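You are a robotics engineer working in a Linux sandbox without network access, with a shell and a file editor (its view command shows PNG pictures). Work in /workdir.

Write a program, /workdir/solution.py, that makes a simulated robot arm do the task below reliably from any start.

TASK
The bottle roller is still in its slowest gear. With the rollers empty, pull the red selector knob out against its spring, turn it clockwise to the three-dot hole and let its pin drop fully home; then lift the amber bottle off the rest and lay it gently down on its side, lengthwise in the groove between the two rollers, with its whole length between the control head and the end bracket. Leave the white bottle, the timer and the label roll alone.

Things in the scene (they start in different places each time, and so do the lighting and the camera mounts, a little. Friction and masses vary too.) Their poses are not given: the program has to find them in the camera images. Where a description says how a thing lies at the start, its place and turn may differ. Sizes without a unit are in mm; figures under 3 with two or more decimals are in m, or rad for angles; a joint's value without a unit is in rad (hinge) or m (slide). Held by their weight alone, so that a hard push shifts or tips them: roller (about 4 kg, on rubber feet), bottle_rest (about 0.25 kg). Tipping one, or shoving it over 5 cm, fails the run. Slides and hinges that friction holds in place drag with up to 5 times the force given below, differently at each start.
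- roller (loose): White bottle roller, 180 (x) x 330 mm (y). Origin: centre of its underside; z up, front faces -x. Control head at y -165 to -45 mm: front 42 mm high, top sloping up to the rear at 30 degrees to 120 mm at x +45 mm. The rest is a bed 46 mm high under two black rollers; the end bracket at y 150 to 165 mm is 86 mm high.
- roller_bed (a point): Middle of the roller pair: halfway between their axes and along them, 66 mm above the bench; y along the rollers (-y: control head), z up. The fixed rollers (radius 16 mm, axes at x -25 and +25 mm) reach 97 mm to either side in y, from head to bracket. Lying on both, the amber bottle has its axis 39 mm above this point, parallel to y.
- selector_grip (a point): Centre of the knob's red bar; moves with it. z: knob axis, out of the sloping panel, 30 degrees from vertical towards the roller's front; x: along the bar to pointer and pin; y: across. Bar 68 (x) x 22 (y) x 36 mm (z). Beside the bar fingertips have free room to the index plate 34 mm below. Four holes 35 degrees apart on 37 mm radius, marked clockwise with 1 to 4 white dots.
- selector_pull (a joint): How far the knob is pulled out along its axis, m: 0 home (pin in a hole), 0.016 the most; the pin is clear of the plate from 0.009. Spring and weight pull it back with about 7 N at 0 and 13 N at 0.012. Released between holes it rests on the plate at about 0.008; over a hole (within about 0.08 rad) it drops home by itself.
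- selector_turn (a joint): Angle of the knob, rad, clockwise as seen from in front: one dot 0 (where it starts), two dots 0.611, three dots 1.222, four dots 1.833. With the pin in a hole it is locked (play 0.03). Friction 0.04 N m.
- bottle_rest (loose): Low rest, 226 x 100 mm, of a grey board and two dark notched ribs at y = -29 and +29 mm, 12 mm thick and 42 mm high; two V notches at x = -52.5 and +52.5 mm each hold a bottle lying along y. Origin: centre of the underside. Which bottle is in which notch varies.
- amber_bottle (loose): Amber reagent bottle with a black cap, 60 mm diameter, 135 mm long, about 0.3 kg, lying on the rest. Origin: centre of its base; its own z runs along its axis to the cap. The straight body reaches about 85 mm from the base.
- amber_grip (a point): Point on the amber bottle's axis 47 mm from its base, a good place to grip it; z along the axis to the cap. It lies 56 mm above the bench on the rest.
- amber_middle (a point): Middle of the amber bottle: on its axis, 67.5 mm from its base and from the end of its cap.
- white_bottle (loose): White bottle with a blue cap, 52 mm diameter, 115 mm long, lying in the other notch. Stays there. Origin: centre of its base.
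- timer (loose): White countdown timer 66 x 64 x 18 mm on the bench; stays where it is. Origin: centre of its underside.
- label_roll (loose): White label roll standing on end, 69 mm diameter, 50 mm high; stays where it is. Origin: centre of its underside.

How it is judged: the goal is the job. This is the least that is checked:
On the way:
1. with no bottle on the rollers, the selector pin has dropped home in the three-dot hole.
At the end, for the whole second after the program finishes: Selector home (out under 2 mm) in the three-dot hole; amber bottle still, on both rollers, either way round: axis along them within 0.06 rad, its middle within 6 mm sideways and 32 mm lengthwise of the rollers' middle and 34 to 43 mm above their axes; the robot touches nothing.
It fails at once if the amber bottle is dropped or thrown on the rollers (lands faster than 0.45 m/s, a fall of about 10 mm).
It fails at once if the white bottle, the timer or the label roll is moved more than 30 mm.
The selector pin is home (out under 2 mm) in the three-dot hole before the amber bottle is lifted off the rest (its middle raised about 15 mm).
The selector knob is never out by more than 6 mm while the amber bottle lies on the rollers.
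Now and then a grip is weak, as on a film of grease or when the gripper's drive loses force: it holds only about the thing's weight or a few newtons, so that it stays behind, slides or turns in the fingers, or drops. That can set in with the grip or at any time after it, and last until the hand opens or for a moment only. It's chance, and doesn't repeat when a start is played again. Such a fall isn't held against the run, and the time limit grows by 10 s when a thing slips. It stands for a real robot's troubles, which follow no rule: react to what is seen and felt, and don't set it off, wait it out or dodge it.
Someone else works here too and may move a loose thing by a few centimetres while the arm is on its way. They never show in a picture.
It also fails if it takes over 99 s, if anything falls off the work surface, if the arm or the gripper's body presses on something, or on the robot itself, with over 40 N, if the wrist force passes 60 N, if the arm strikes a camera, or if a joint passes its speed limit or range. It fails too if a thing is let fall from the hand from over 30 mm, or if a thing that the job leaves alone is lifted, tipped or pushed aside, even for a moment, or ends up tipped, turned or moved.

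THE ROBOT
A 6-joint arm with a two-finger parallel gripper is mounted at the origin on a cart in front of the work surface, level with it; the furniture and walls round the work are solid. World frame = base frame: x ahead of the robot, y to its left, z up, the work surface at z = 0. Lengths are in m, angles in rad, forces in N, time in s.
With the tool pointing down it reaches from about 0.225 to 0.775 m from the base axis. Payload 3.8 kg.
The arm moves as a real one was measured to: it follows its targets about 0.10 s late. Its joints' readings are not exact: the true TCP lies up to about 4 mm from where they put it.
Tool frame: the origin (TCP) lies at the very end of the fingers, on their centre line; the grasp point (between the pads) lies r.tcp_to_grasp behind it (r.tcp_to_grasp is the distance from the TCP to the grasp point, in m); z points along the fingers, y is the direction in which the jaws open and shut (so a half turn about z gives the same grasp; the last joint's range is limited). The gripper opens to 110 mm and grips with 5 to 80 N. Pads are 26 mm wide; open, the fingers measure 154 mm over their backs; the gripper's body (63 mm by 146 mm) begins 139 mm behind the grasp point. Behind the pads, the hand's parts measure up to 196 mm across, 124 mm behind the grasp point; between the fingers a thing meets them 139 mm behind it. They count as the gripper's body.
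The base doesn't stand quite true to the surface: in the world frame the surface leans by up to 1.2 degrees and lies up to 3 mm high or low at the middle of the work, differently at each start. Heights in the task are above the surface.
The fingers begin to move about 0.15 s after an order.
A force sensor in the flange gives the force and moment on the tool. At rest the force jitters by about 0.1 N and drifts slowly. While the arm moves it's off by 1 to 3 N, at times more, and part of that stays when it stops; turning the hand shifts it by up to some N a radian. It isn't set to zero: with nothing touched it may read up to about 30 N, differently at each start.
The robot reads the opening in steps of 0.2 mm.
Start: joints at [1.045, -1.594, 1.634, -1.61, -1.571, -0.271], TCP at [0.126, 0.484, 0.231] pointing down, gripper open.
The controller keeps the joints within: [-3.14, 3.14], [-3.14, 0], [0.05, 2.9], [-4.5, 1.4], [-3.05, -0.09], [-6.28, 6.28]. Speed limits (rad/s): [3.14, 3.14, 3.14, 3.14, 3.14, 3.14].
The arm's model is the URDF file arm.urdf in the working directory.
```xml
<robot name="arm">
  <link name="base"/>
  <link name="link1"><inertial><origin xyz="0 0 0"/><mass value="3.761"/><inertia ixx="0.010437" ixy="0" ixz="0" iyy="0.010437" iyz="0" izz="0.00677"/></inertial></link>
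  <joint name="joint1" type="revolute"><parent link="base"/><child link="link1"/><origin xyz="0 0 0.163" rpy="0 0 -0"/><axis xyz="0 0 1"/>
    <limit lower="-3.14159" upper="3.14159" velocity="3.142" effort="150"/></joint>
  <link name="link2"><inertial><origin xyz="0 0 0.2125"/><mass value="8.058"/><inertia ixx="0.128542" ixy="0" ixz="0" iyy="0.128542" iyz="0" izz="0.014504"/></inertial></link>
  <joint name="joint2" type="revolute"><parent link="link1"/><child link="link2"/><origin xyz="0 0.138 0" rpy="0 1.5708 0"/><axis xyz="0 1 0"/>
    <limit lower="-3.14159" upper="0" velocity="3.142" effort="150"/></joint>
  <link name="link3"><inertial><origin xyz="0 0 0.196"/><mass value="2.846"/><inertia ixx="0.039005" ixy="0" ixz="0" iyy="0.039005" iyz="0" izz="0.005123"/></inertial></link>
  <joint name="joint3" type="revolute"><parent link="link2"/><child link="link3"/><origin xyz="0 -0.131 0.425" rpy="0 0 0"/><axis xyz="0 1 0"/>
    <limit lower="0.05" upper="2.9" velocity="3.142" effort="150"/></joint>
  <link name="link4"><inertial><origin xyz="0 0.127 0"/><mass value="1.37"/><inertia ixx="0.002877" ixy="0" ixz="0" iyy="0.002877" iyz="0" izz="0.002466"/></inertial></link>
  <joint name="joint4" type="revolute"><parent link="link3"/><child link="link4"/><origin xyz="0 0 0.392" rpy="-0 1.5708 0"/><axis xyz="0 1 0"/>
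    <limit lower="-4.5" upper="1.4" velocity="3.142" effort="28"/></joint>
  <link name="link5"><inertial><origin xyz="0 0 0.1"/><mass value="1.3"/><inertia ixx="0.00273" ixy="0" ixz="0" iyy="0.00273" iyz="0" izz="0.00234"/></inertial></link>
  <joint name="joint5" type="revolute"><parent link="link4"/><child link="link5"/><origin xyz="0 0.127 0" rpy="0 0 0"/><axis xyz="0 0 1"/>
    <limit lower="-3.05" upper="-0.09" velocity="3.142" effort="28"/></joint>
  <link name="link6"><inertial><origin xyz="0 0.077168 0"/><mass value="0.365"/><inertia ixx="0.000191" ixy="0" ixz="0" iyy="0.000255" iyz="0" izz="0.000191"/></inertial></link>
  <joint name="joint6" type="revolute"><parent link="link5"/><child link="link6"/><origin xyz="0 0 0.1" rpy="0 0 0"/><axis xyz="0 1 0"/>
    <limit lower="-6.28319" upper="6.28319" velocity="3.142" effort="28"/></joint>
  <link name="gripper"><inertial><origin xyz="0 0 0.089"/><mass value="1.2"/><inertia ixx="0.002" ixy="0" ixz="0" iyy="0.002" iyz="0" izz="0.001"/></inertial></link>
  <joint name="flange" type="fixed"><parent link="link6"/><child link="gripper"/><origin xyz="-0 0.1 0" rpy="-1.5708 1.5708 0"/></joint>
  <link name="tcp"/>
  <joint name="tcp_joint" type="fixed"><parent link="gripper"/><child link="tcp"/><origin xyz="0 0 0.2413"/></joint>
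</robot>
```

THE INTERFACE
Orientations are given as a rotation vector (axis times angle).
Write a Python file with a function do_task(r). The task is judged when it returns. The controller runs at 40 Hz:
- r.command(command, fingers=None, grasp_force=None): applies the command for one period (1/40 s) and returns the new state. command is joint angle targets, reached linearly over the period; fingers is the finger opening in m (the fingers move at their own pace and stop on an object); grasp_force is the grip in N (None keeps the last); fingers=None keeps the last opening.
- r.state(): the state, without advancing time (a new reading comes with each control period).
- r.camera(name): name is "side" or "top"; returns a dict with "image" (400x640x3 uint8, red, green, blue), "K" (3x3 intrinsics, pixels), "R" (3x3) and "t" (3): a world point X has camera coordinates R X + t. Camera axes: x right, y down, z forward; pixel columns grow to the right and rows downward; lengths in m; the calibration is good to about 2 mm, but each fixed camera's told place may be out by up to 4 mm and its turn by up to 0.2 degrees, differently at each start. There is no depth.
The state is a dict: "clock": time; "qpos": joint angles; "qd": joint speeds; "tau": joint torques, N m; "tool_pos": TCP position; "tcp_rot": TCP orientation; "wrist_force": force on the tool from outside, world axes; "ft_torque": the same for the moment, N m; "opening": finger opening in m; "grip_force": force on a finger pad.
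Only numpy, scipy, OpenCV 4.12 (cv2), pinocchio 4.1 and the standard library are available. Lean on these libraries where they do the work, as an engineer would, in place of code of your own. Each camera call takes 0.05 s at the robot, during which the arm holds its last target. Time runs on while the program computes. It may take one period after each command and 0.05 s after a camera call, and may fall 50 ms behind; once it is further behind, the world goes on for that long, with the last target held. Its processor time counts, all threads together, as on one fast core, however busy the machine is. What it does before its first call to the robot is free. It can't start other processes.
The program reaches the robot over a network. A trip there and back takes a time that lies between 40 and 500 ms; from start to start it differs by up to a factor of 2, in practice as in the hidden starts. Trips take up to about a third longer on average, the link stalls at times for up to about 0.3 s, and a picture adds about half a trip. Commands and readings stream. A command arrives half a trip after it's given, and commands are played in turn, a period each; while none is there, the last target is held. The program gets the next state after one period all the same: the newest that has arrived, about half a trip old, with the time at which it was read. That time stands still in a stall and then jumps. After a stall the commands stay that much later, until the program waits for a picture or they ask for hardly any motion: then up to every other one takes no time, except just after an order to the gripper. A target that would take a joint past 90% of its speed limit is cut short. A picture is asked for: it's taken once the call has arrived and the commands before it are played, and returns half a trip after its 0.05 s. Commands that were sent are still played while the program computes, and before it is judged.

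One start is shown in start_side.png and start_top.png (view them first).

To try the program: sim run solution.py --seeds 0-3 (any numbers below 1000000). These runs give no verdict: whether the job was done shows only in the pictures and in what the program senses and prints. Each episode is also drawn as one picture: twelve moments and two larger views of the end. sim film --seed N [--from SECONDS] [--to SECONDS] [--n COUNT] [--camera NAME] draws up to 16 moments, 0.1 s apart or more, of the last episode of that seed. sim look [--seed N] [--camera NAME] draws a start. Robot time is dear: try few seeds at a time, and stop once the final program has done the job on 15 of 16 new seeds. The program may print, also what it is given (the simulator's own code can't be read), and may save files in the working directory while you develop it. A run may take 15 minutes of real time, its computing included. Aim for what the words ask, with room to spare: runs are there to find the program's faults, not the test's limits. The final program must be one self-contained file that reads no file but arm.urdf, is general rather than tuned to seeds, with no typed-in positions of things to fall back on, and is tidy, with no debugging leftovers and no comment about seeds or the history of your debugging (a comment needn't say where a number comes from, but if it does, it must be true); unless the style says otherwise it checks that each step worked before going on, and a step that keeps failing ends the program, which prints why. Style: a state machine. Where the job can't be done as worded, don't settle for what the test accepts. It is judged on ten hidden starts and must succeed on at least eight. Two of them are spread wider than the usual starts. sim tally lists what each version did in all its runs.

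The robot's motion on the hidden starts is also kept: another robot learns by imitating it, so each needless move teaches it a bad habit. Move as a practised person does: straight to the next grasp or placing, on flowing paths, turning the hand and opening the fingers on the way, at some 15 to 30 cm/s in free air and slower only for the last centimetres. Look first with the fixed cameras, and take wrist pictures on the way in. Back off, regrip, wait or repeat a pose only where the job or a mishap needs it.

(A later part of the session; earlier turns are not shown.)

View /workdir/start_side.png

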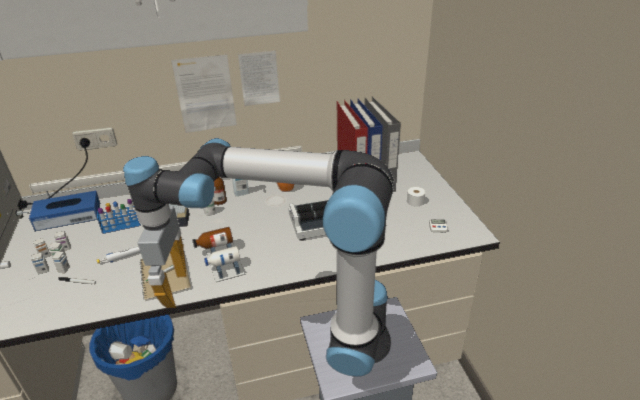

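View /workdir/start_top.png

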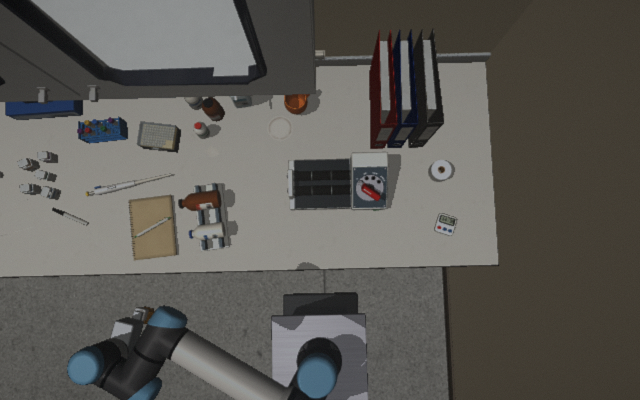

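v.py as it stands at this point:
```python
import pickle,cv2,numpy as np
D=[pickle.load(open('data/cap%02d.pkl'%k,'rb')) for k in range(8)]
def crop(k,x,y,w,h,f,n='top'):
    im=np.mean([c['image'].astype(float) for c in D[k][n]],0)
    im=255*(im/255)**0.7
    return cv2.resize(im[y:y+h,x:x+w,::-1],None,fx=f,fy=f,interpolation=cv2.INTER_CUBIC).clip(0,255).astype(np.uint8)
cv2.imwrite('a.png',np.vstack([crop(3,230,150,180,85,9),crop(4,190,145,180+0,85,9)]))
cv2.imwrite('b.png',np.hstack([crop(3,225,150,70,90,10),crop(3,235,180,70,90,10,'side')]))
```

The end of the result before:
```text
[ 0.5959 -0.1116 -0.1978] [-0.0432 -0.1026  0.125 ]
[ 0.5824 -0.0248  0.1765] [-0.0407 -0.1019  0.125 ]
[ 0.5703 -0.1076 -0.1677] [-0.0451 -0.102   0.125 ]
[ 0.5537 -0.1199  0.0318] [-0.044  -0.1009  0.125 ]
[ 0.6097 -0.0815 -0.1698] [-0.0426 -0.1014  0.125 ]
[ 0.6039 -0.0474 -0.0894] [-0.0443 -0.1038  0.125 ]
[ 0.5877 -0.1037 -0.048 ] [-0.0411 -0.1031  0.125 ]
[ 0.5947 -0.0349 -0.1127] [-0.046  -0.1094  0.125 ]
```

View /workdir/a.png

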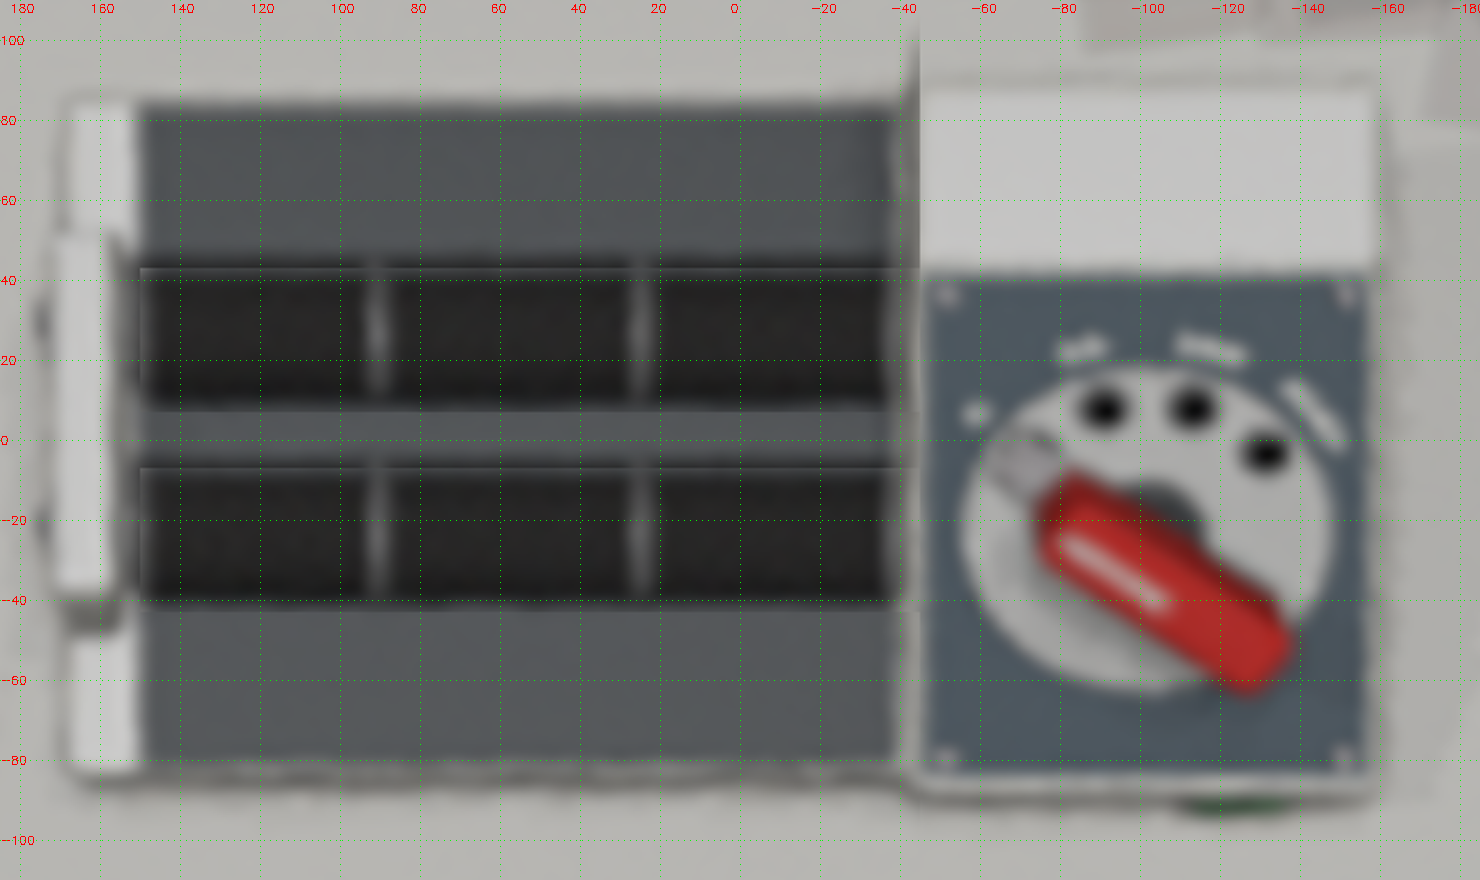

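```bash
cd /workdir; cat > cap2.py <<'E'
import numpy as np, pickle, os, pinocchio as pin, cv2
from scipy.spatial.transform import Rotation as Ro
M=pin.buildModelFromUrdf('arm.urdf');Dt=M.createData();F=M.getFrameId('tcp')
def ik(p,R,q):
    q=q.copy()
    for i in range(100):
        J=pin.computeFrameJacobian(M,Dt,q,F,pin.LOCAL_WORLD_ALIGNED);pin.framesForwardKinematics(M,Dt,q);T=Dt.oMf[F]
        e=np.r_[p-T.translation,pin.log3(R@T.rotation.T)]
        d=np.linalg.solve(J,e); q+=d*min(1,.2/max(abs(d).max(),1e-9))
    return q
D=[pickle.load(open('data/cap%02d.pkl'%k,'rb')) for k in range(8)];P=np.load('poses.npy')
def back(c,uv,z):
    o=-c['R'].T@c['t']; d=c['R'].T@np.linalg.inv(c['K'])@np.r_[uv,1]; return o+d*(z-o[2])/d[2]
def do_task(r):
    q=r.state()['qpos'].copy(); out=[]
    def snap(tag):
        out.append(dict(tag=tag,top=r.camera('top'),side=r.camera('side'),s=r.state()))
    snap('start'); c=out[0]['top']
    k=int(np.argmin([np.linalg.norm(d['top'][0]['t']-c['t']) for d in D])); p=P[k]
    def go(pp,R,f,T):
        nonlocal q
        q1=ik(pp,R,q); n=int(T*40)
        for i in range(n+12):
            u=min(1,(i+1)/n); u=u*u*(3-2*u); r.command(q+(q1-q)*u,f)
        q=q1; print(q.round(2))
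    Rr=Ro.from_euler('z',p[2]).as_matrix(); o=np.r_[p[:2],0]+Rr@[0,.0035,0]
    def KR(a): return Rr@Ro.from_euler('y',-np.pi/6).as_matrix()@Ro.from_euler('z',np.radians(52.5)-a).as_matrix()@np.diag([-1,1,-1])
    n=Rr@[-.5,0,.866]; g=o+Rr@[-.041,-.105,.113]
    go(g+n*.09,KR(0),.06,2.5); snap('k90')
    go(g+n*.04,KR(0),.06,.6); snap('k40')
    go(g-n*.012,KR(0),.06,1); snap('k0')
    go(g+n*.04,KR(0),.06,.6)
    go(g+n*.05,KR(1.22),.06,1); snap('k50t')
    im=c['image'].astype(float); m=(im[...,0]>1.8*im[...,1])&(im[...,1]>1.8*im[...,2])&(im[...,0]>35); m[:150]=0;m[260:]=0;m[:,300:]=0;m[:,170]=0;m[:,:170]=0
    ys,xs=np.nonzero(m); b=back(c,[np.median(xs),np.median(ys)],.056); print(b)
    go(np.r_[(b[:2]+g[:2])/2,.2],np.diag([1.,-1,-1])@Ro.from_euler('z',-np.pi/2).as_matrix(),.086,1.5); snap('mid')
    Rb=np.array([[0,1,0],[1,0,0],[0,0,-1.]])
    go(np.r_[b[:2],.12],Rb,.086,1.5); snap('b')
    go(o+Rr@[0,.045,.125],Rr@Rb,.086,1.5); snap('bed')
    pickle.dump(out,open('data/poses%d.pkl'%k,'wb'))
E
python3 -c "
import numpy as np
from scipy.spatial.transform import Rotation as Ro
print((np.diag([1.,-1,-1])@Ro.from_euler('z',-np.pi/2).as_matrix()).round())"
sim run cap2.py --seeds 3-4
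cat > v.py <<'E'
import pickle,cv2,numpy as np,sys
o=pickle.load(open('data/poses%s.pkl'%sys.argv[1],'rb'))
f=lambda im:cv2.resize(im[...,::-1],None,fx=2,fy=2,interpolation=cv2.INTER_CUBIC)
cv2.imwrite('a.png',np.vstack([np.hstack([f(o[2*i+j]['top']['image'][110:340,100:480]) for j in range(2)]) for i in range(4)]))
cv2.imwrite('b.png',np.vstack([np.hstack([f(o[2*i+j]['side']['image'][90:320,100:480]) for j in range(2)]) for i in range(4)]))
E
python3 v.py 3
```

View /workdir/a.png

View /workdir/b.png

```text
[[ 0.  1.  0.]
 [ 1. -0.  0.]
 [ 0.  0. -1.]]
seed 3: stopped at 6.00 s: the force at the wrist passed 60 N (6.0 s)
  peaks (forces smoothed over 0.04 s; joint_speed as a share of its limit): {'wrist_N': 64.09, 'joint_speed': 0.39}; upsets: ['roller was moved 25 mm at 2.2 s']
  printed:
    [-1.01 -1.85  2.14 -2.14 -1.12 -1.9 ]
    [-0.96 -1.75  2.19 -2.32 -1.14 -1.84]
seed 4: ran (18.52 s)
  peaks (forces smoothed over 0.04 s; joint_speed as a share of its limit): {'wrist_N': 3.17, 'joint_speed': 0.57}
  printed:
    [-0.76 -1.86  2.19 -2.35 -1.29 -1.44]
    [-0.72 -1.73  2.22 -2.51 -1.31 -1.41]
    [-0.69 -1.59  2.23 -2.68 -1.32 -1.37]
    [-0.72 -1.73  2.22 -2.51 -1.31 -1.41]
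    [-0.73 -1.76  2.21 -2.48 -1.3  -0.19]
    [0.5961289  0.30494141 0.056     ]
    [-0.12 -1.4   1.5  -1.67 -1.57  1.45]
    [ 0.27 -1.15  1.38 -1.8  -1.57  1.84]
    [-0.27 -1.27  1.54 -1.84 -1.57  1.47]
seed 3 drawn, picture: /workdir/pics/film_10_3.png
seed 4 drawn, picture: /workdir/pics/film_10_4.png
2 run
Traceback (most recent call last):
  File "/workdir/v.py", line 2, in <module>
    o=pickle.load(open('data/poses%s.pkl'%sys.argv[1],'rb'))
                  ~~~~^^^^^^^^^^^^^^^^^^^^^^^^^^^^^^^^^^^^^
FileNotFoundError: [Errno 2] No such file or directory: 'data/poses3.pkl'
```

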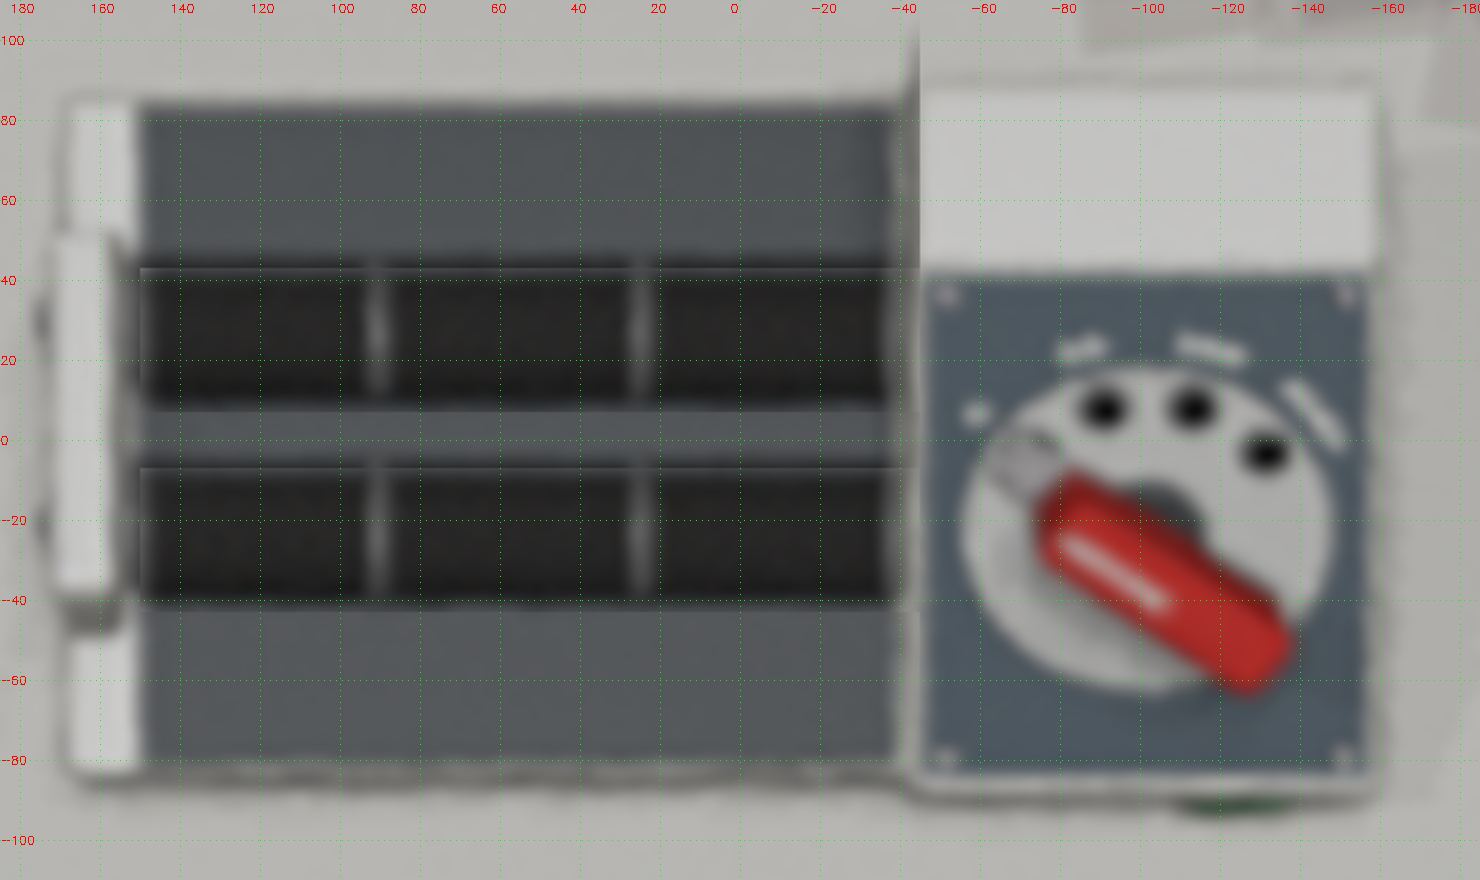

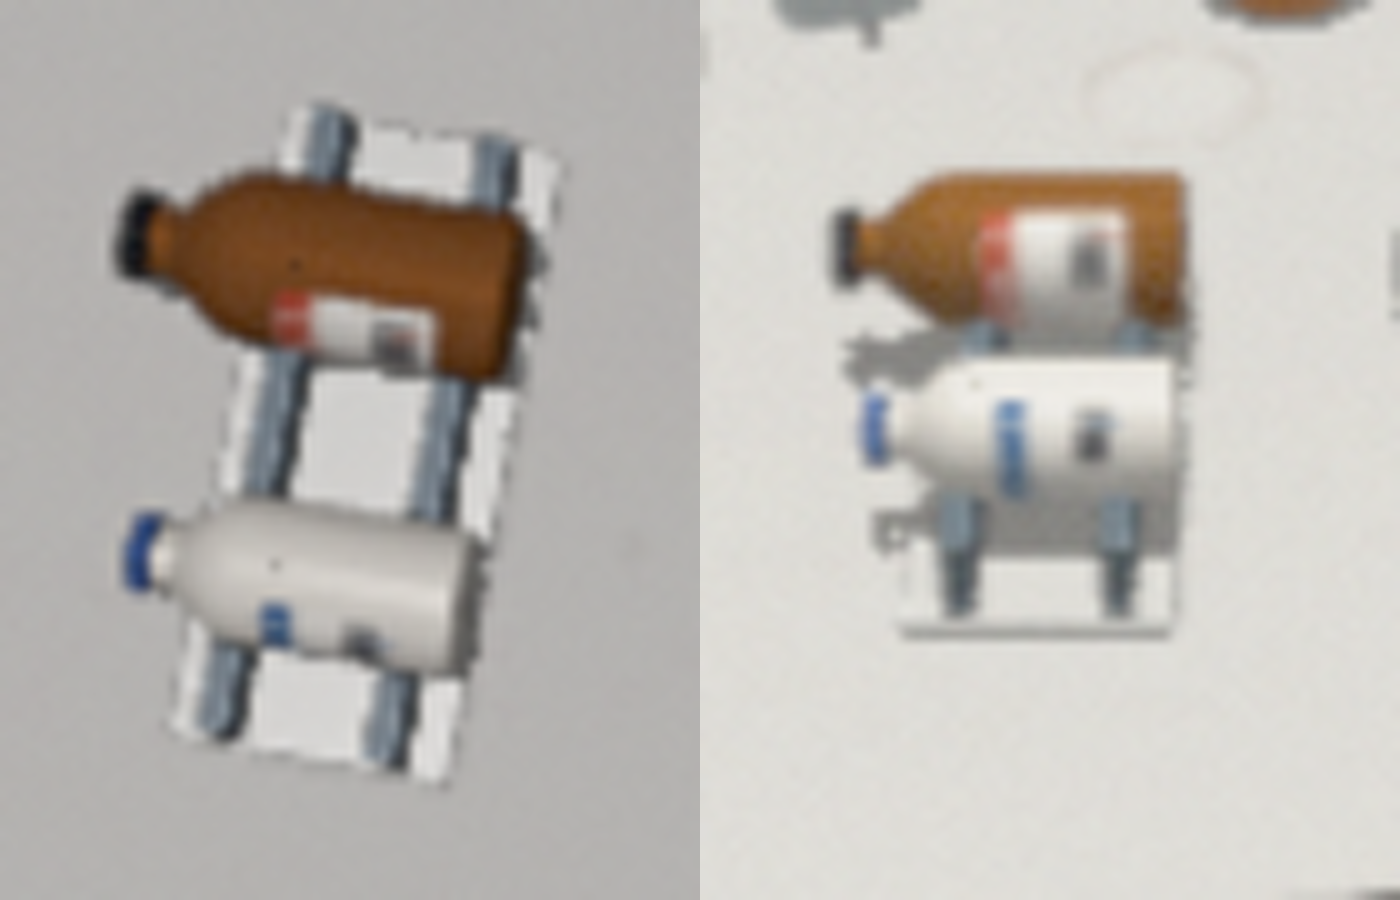

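```bash
cd /workdir; python3 v.py 4
```

View /workdir/a.png

View /workdir/b.png

View /workdir/pics/film_10_4.png

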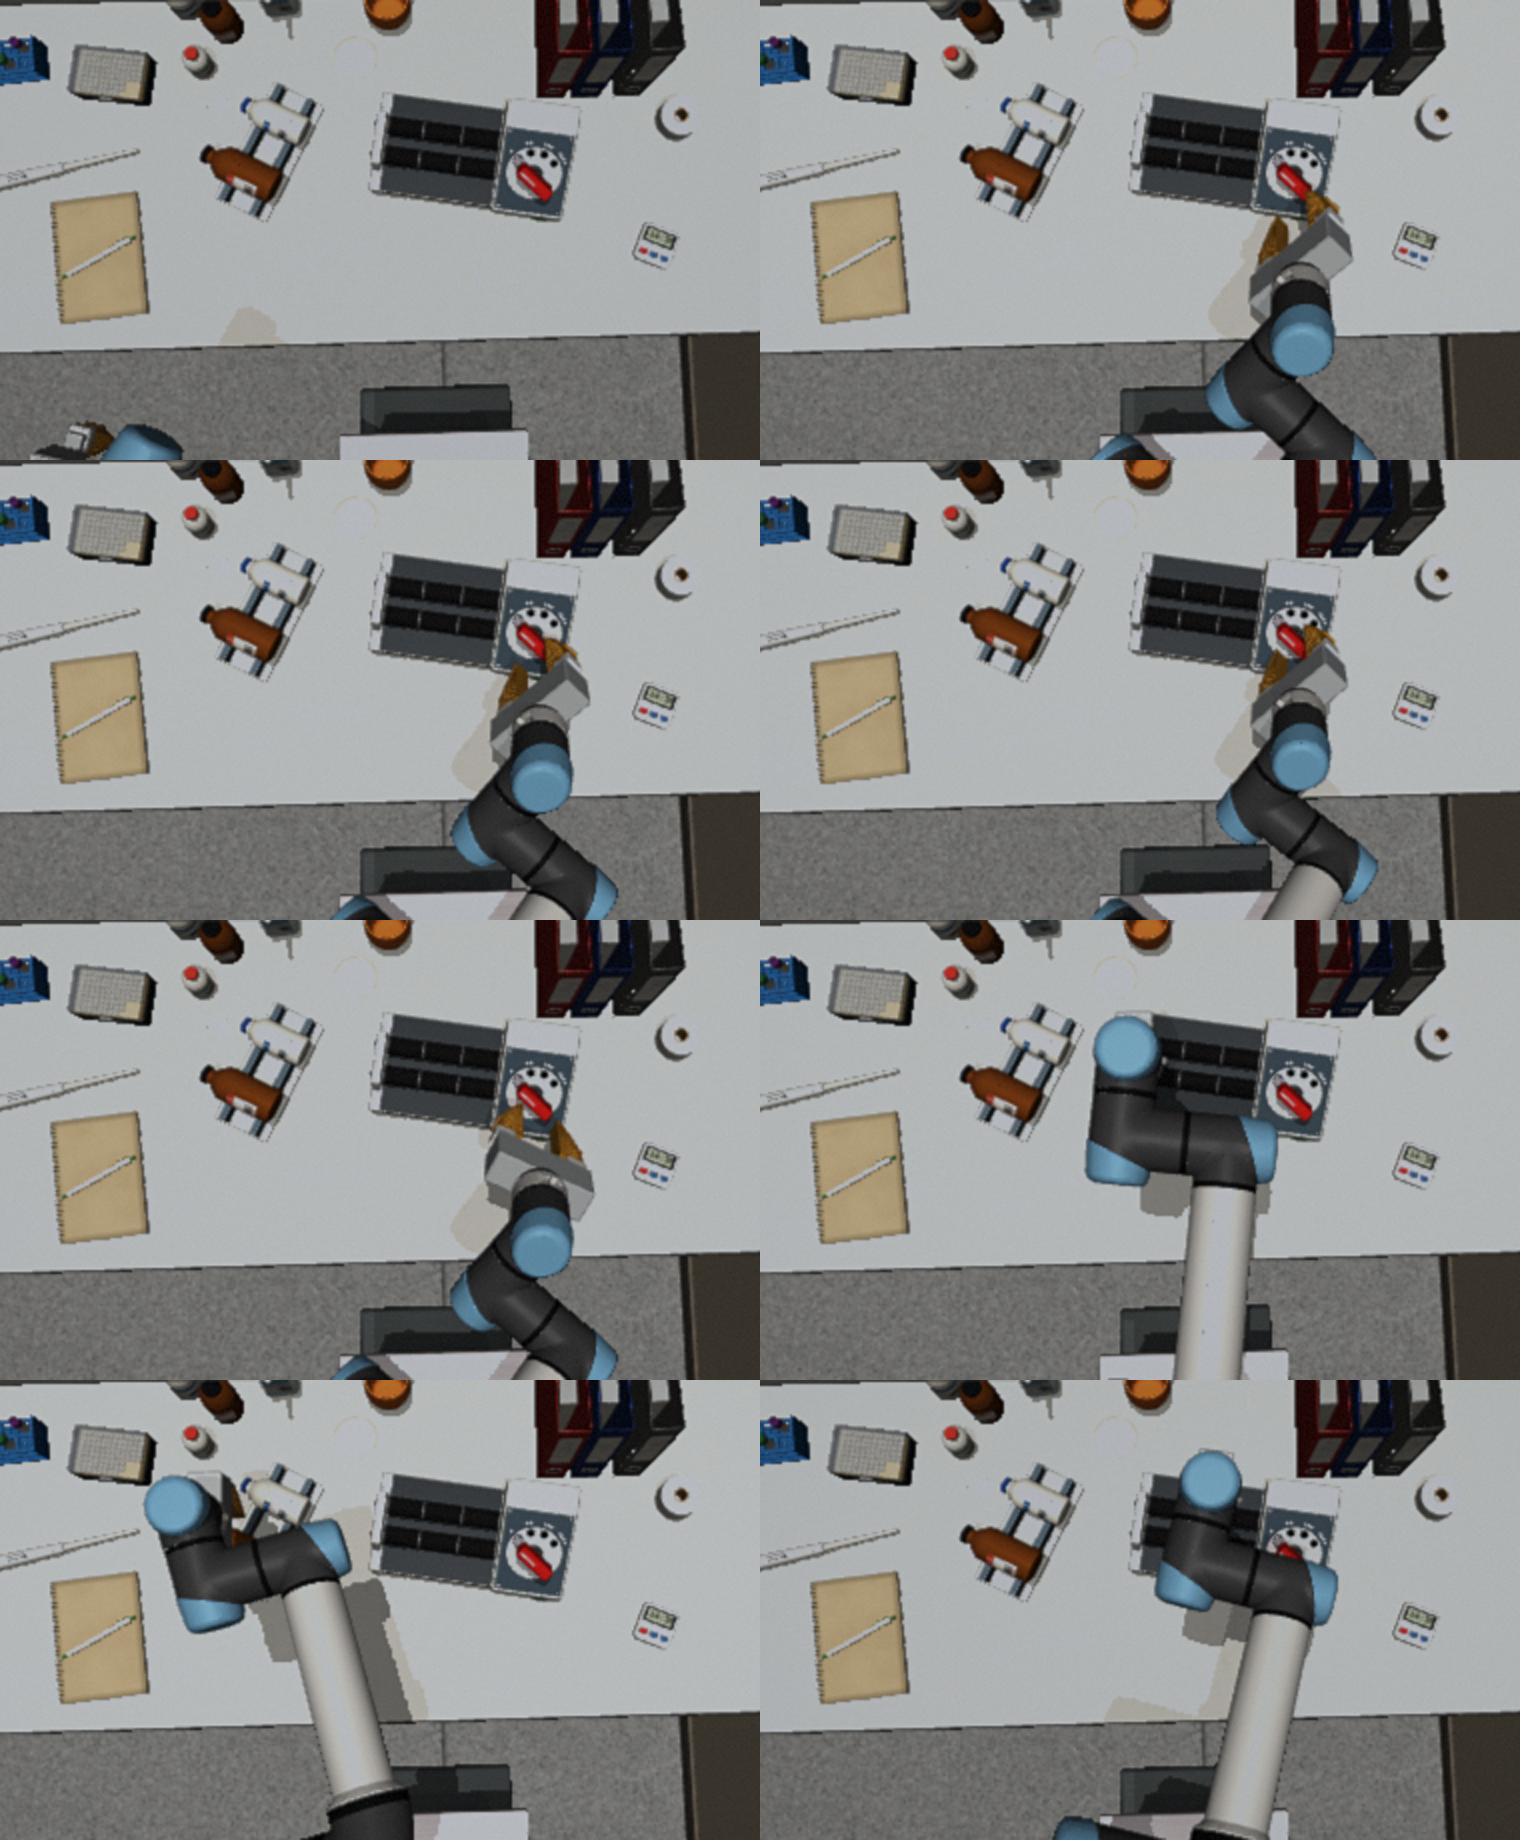

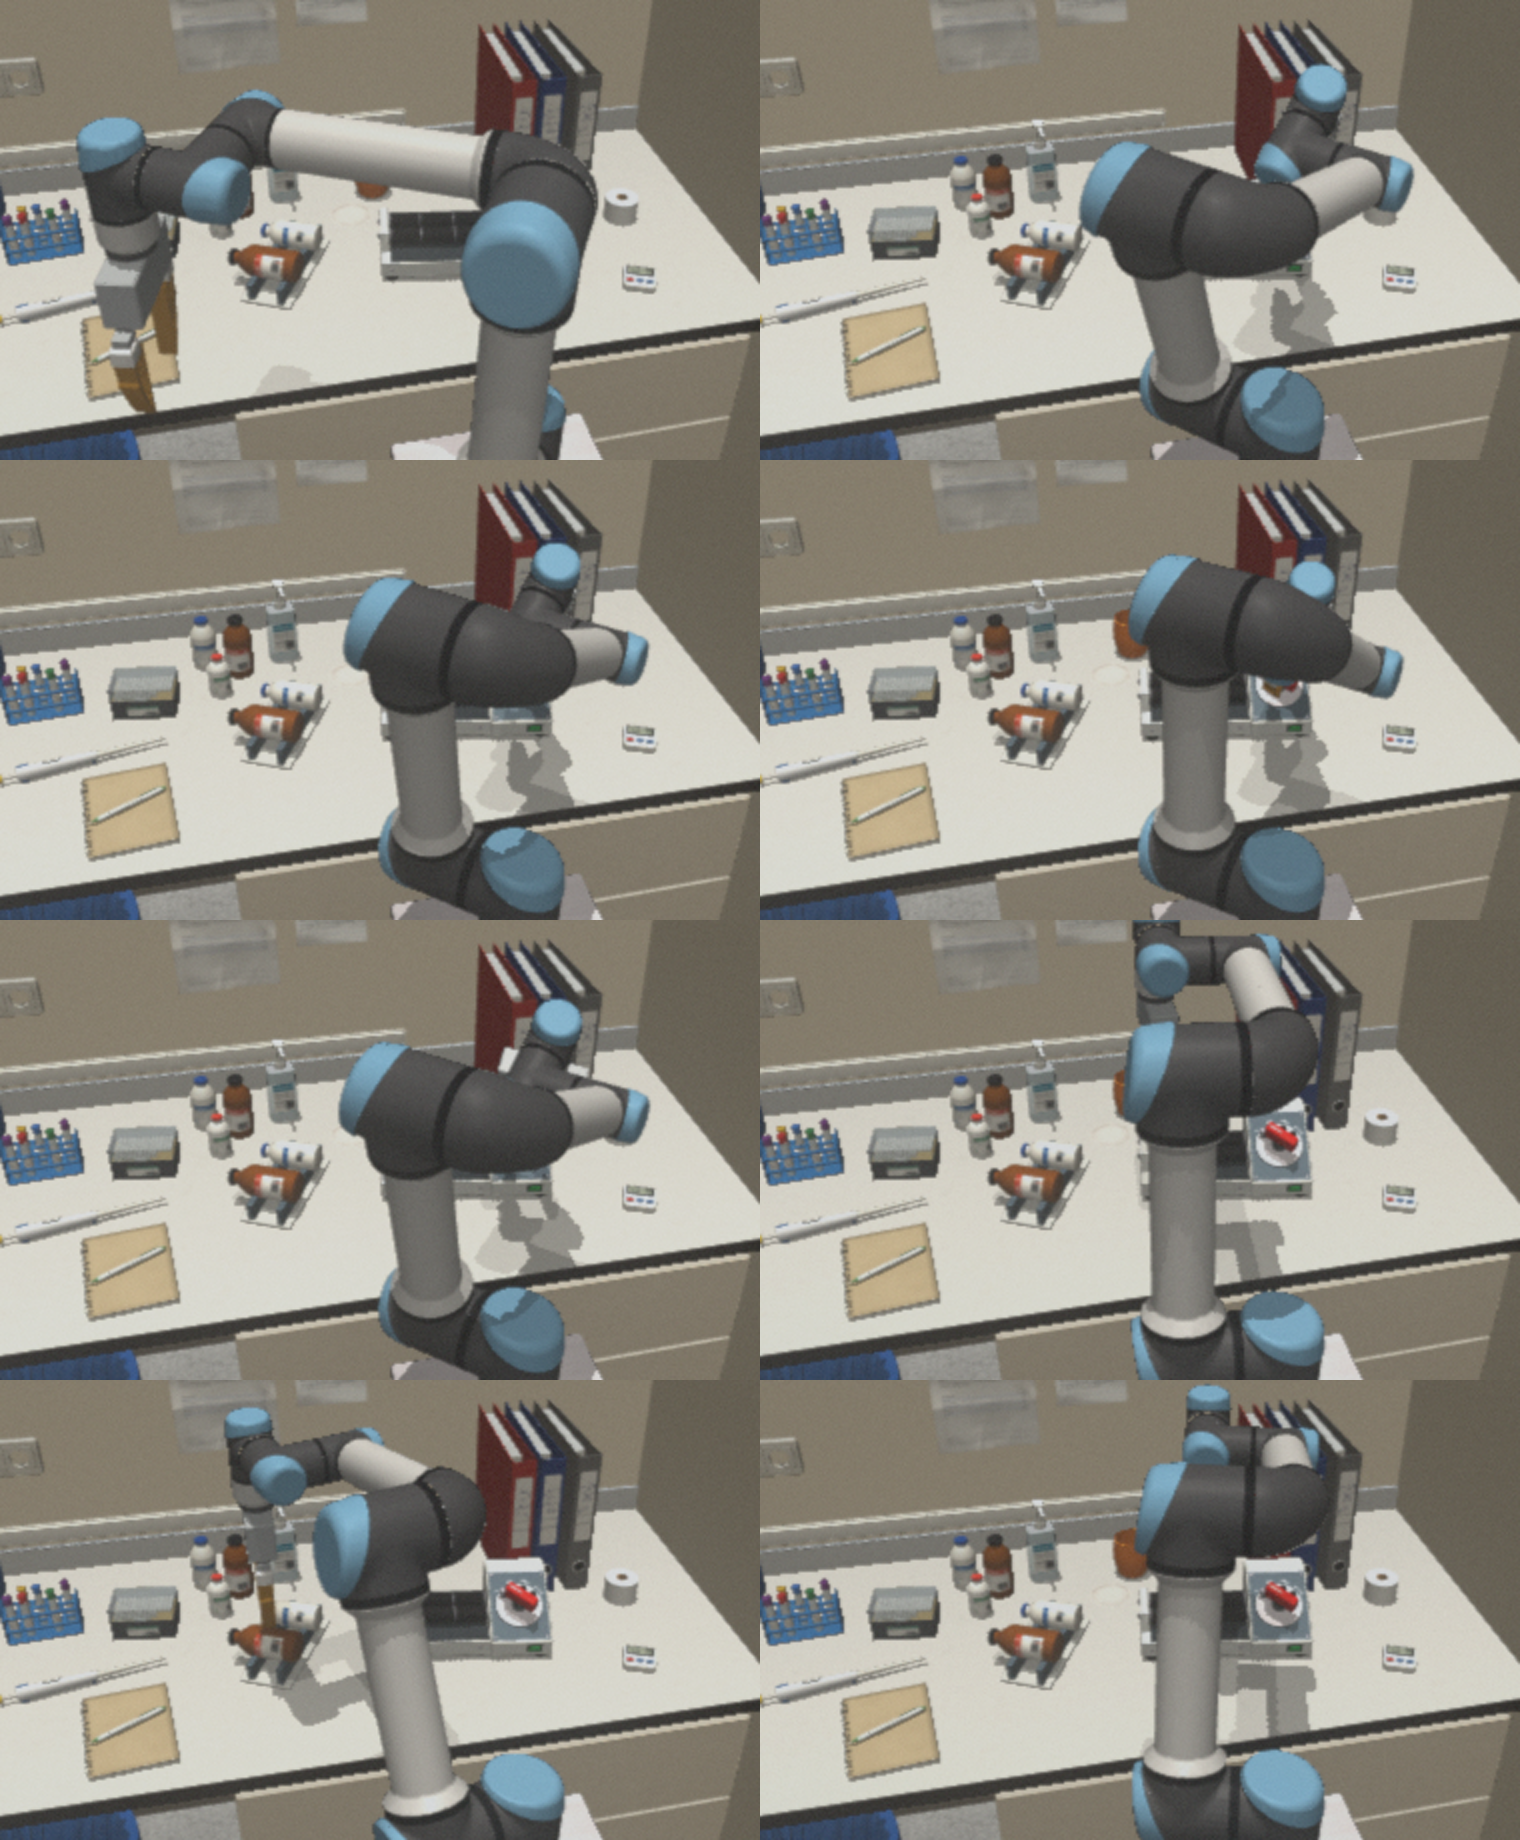

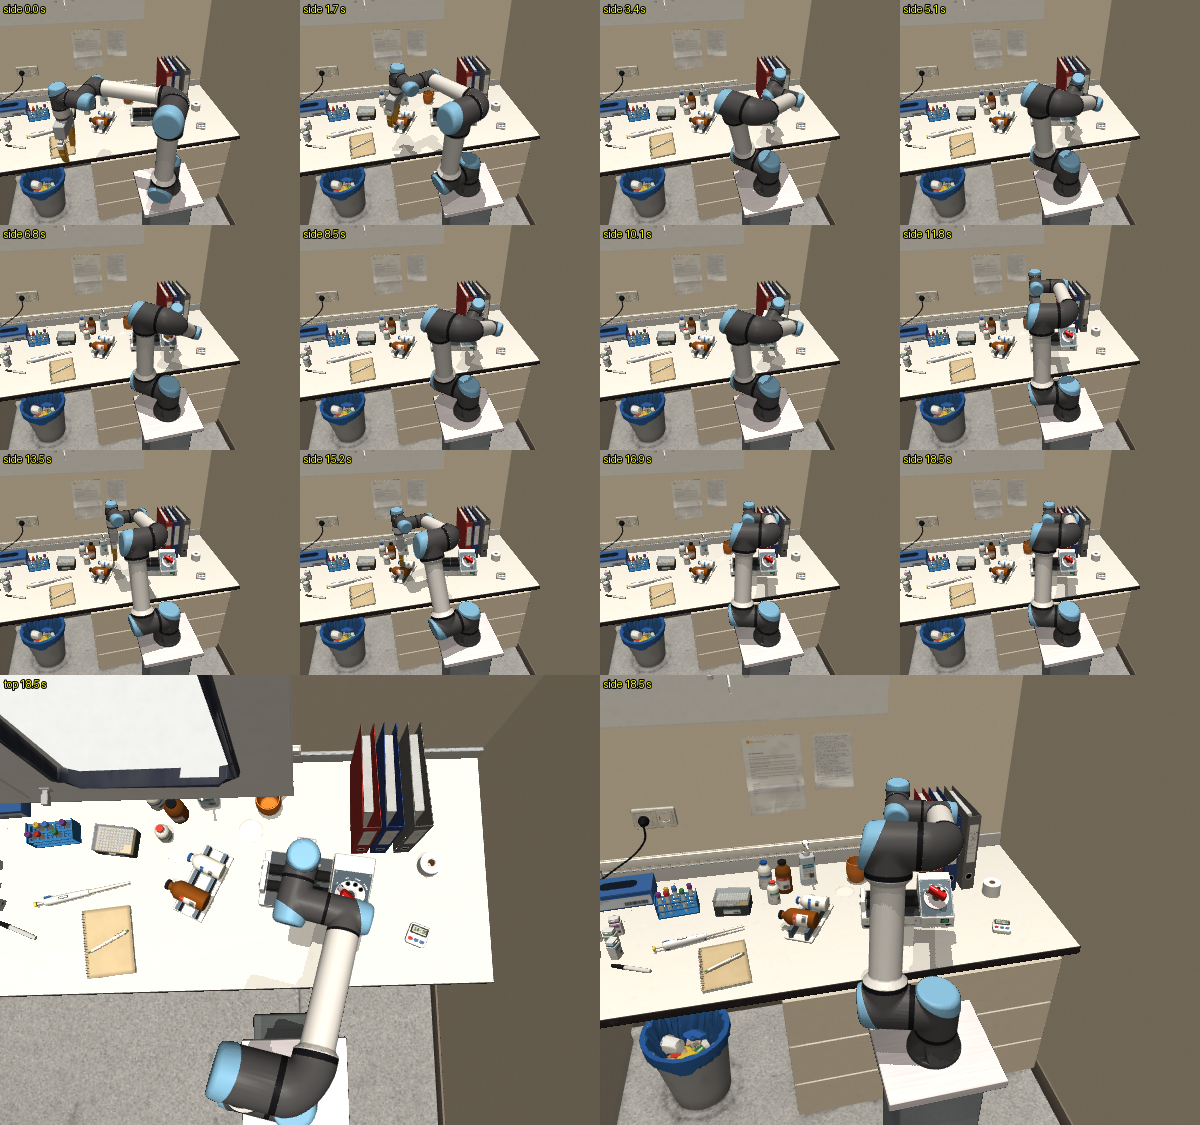

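```bash
cd /workdir; cat > v2.py <<'E'
import pickle,cv2,numpy as np,sys
from scipy.spatial.transform import Rotation as Ro
o=pickle.load(open('data/poses4.pkl','rb'))
def proj(c,X):
    Y=(X@c['R'].T+c['t'])@c['K'].T; return Y[...,:2]/Y[...,2:]
def z(i,n,f=9):
    c=o[i][n];s=o[i]['s'];R=Ro.from_rotvec(s['tcp_rot']).as_matrix();p=s['tool_pos'];h=s['opening']/2
    u=proj(c,p+R@[0,0,-.13]).astype(int)-[30,45]
    im=255*(c['image'][u[1]:u[1]+90,u[0]:u[0]+60,::-1]/255)**.7
    im=cv2.resize(im,None,fx=f,fy=f,interpolation=cv2.INTER_CUBIC).clip(0,255).astype(np.uint8)
    for X in [[x,y,zz] for x in(-.0315,.0315) for y in(-.073,.073) for zz in (-.158,-.23)]+[[x,y,0] for x in(-.013,.013) for y in(-h,h)]:
        v=(proj(c,p+R@X)-u+.5)*f-.5; cv2.circle(im,tuple(v.round().astype(int).tolist()),2,(0,255,0),-1)
    return im
cv2.imwrite('a.png',np.vstack([np.hstack([z(1,'top'),z(2,'top'),z(4,'top')]),np.hstack([z(0,'side'),z(6,'side'),z(0,'top') if 0 else z(3,'top')])]))
E
python3 v2.py
```

View /workdir/a.png

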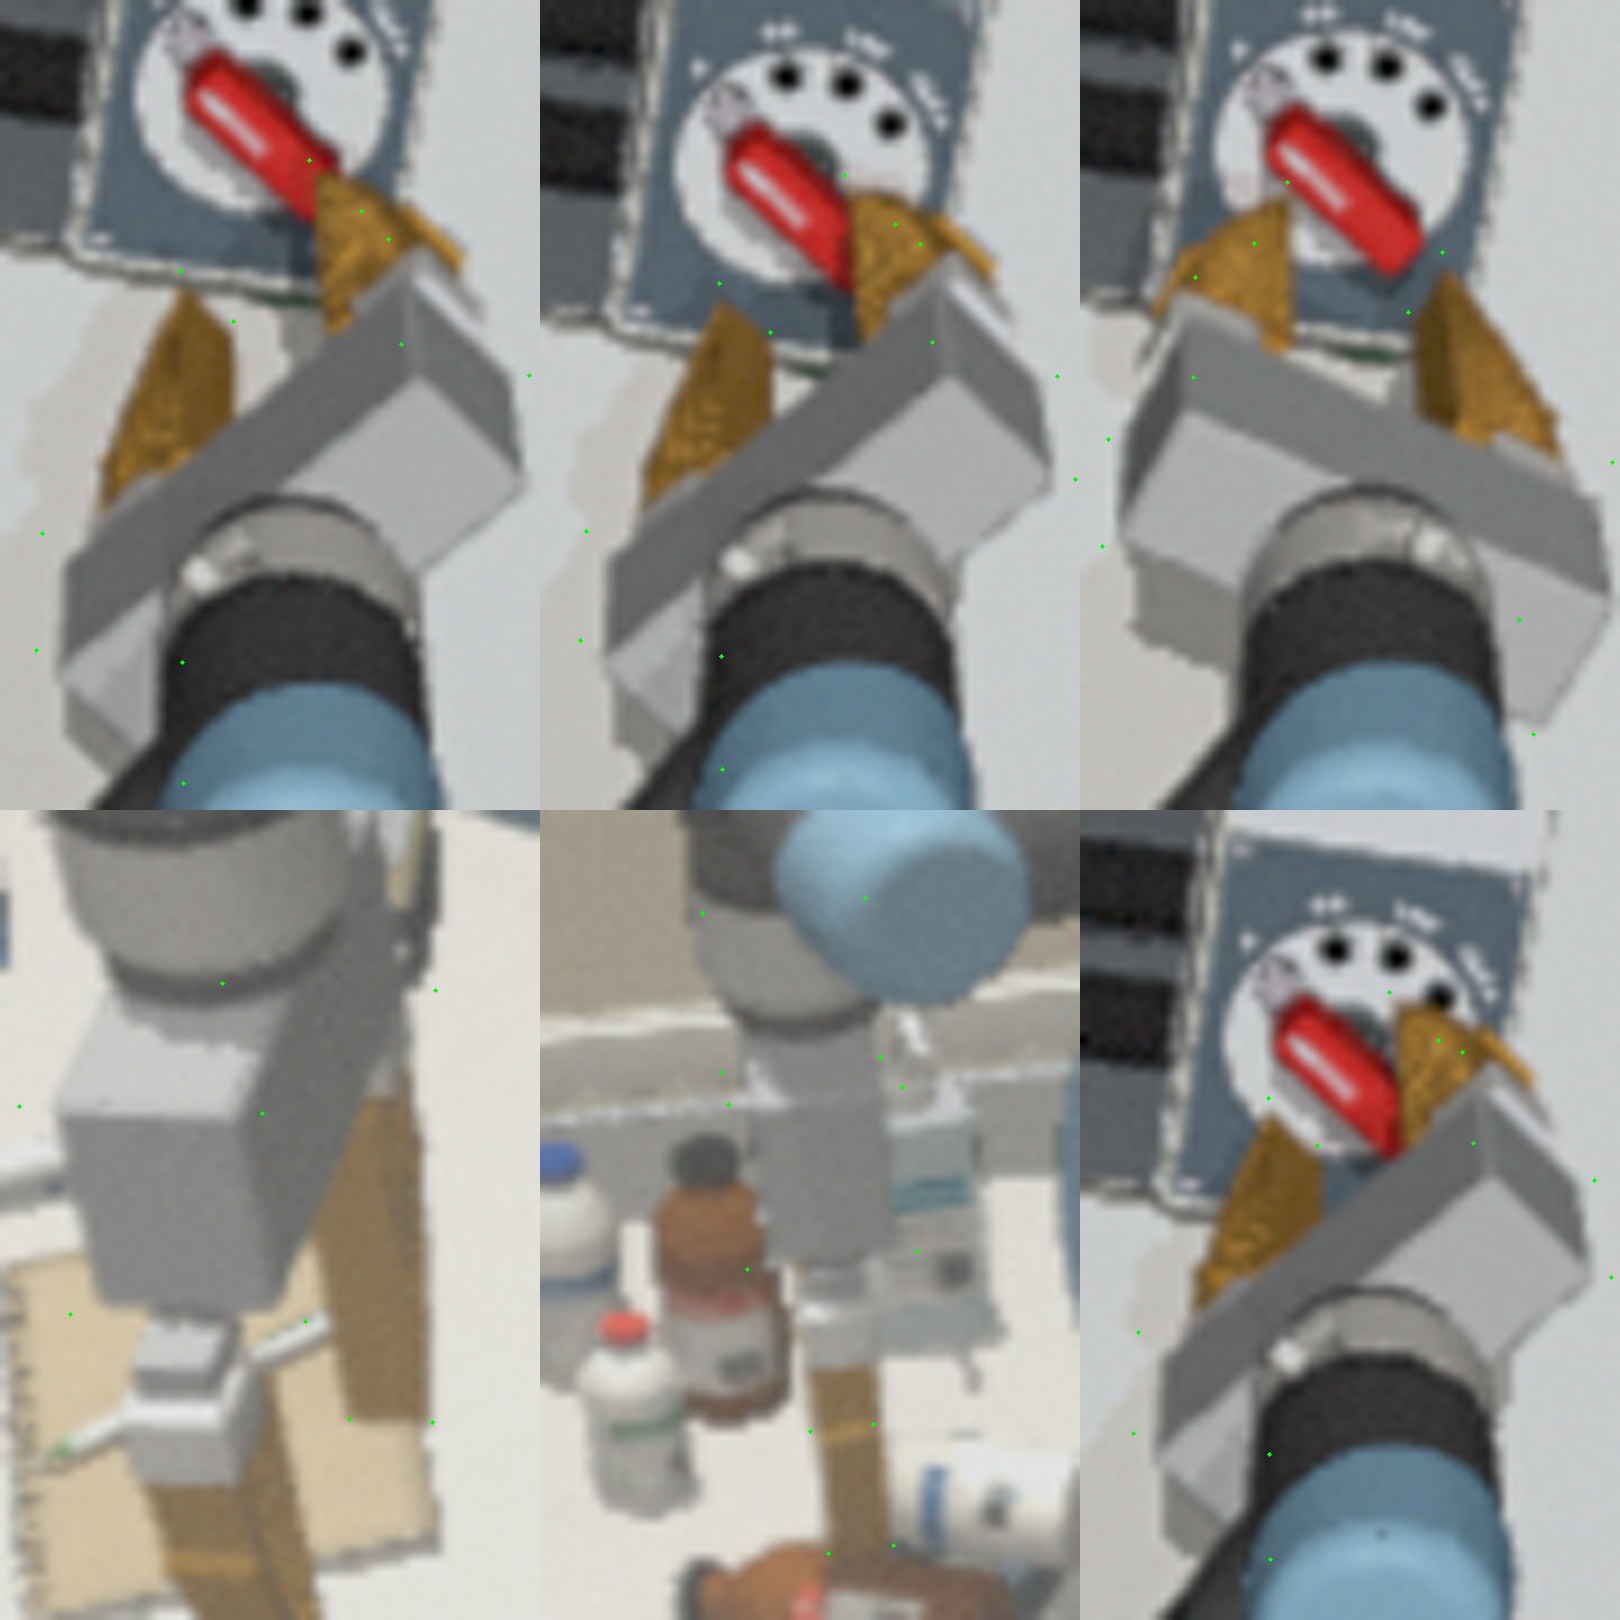

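```bash
cd /workdir; cat > c.py <<'E'
import pickle,cv2,numpy as np
from scipy.spatial.transform import Rotation as Ro
D=[pickle.load(open('data/cap%02d.pkl'%k,'rb')) for k in range(8)]
def proj(c,X):
    Y=(X@c['R'].T+c['t'])@c['K'].T; return Y[...,:2]/Y[...,2:]
rows=[]
for n in['top','side']:
  row=[]
  for d in D:
    c=d[n][0]; im=c['image'].astype(np.float32)
    g=np.array([[x,y,0] for x in np.linspace(.38,.75,12) for y in np.linspace(-.35,.45,20)]); u=proj(c,g).astype(int)
    px=im[u[:,1],u[:,0]]; px=px[px.sum(1)>np.median(px.sum(1))]; w=np.median(px,0); im=im/w
    r,gg,b=im.transpose(2,0,1); sat=(r-b)/(r+.05); h=(gg-b)/np.maximum(r-b,1e-3)
    m=(sat>.3)&(r>.15); H=np.histogram(h[170:290,130:280][m[170:290,130:280]],np.arange(-.1,.9,.1))[0]
    print(n,w,H,np.percentile(sat[170:260,190:260][m[170:260,190:260]],[20,50,80]).round(2))
    v=np.dstack([(m&(h>.15)&(h<.5))*255,(m&(h>=.5))*255,np.clip(sat,0,1)*255]).astype(np.uint8)
    row.append(v[120:320,130:430] )
  rows+= [np.hstack(row[:4]),np.hstack(row[4:])]
cv2.imwrite('a.png',np.vstack(rows))
# wall cabinet corner
d=D[0]
E
python3 c.py
```

View /workdir/a.png

```text
top [153. 151. 145.] [  0   1  19   8 404  99   1   0   0] [0.68 0.74 0.77]
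top [160. 154. 141.] [  0   1  18  13 416  87   1  31   1] [0.7  0.74 0.77]
top [160. 156. 148.] [  1   0  16  12 382  93   1   7   0] [0.69 0.75 0.77]
top [156. 154. 151.] [  0   1  20  12 352  80   1   3   0] [0.71 0.75 0.77]
top [176. 179. 180.] [   0    0   19   16  451   22  165 2106    3] [0.72 0.77 0.79]
top [172. 176. 171.] [   0    1   20   36  461    2 2245   40    4] [0.73 0.77 0.79]
top [149. 148. 151.] [  0   7  14  85 223   0   5 185   0] [0.46 0.53 0.56]
top [152. 150. 146.] [  0   4  16  17 394  89   3  47   0] [0.71 0.76 0.79]
side [199. 199. 192.] [  0   4  40  14  91 338 170 570   1] [0.47 0.61 0.69]
side [220. 215. 199.] [  0   3  30  10  91 289 186 502   0] [0.56 0.66 0.7 ]
side [209. 208. 201.] [  1   1  39  10  82 329 117 574   0] [0.47 0.62 0.7 ]
side [210. 207. 200.] [  1   2  38  16  54 232 144 648   2] [0.42 0.55 0.66]
side [215.  213.  202.5] [  0   1  24  12 199  27 538  30   0] [0.39 0.47 0.52]
side [233.  233.  222.5] [  0   2  41  32 121 326 587 207   3] [0.44 0.63 0.73]
side [211. 210. 208.] [  1   2  28  16  92 221 174 579   0] [0.45 0.63 0.7 ]
side [232. 232. 228.] [  1   4  42  18  63 361 139 698  21] [0.45 0.62 0.7 ]
```

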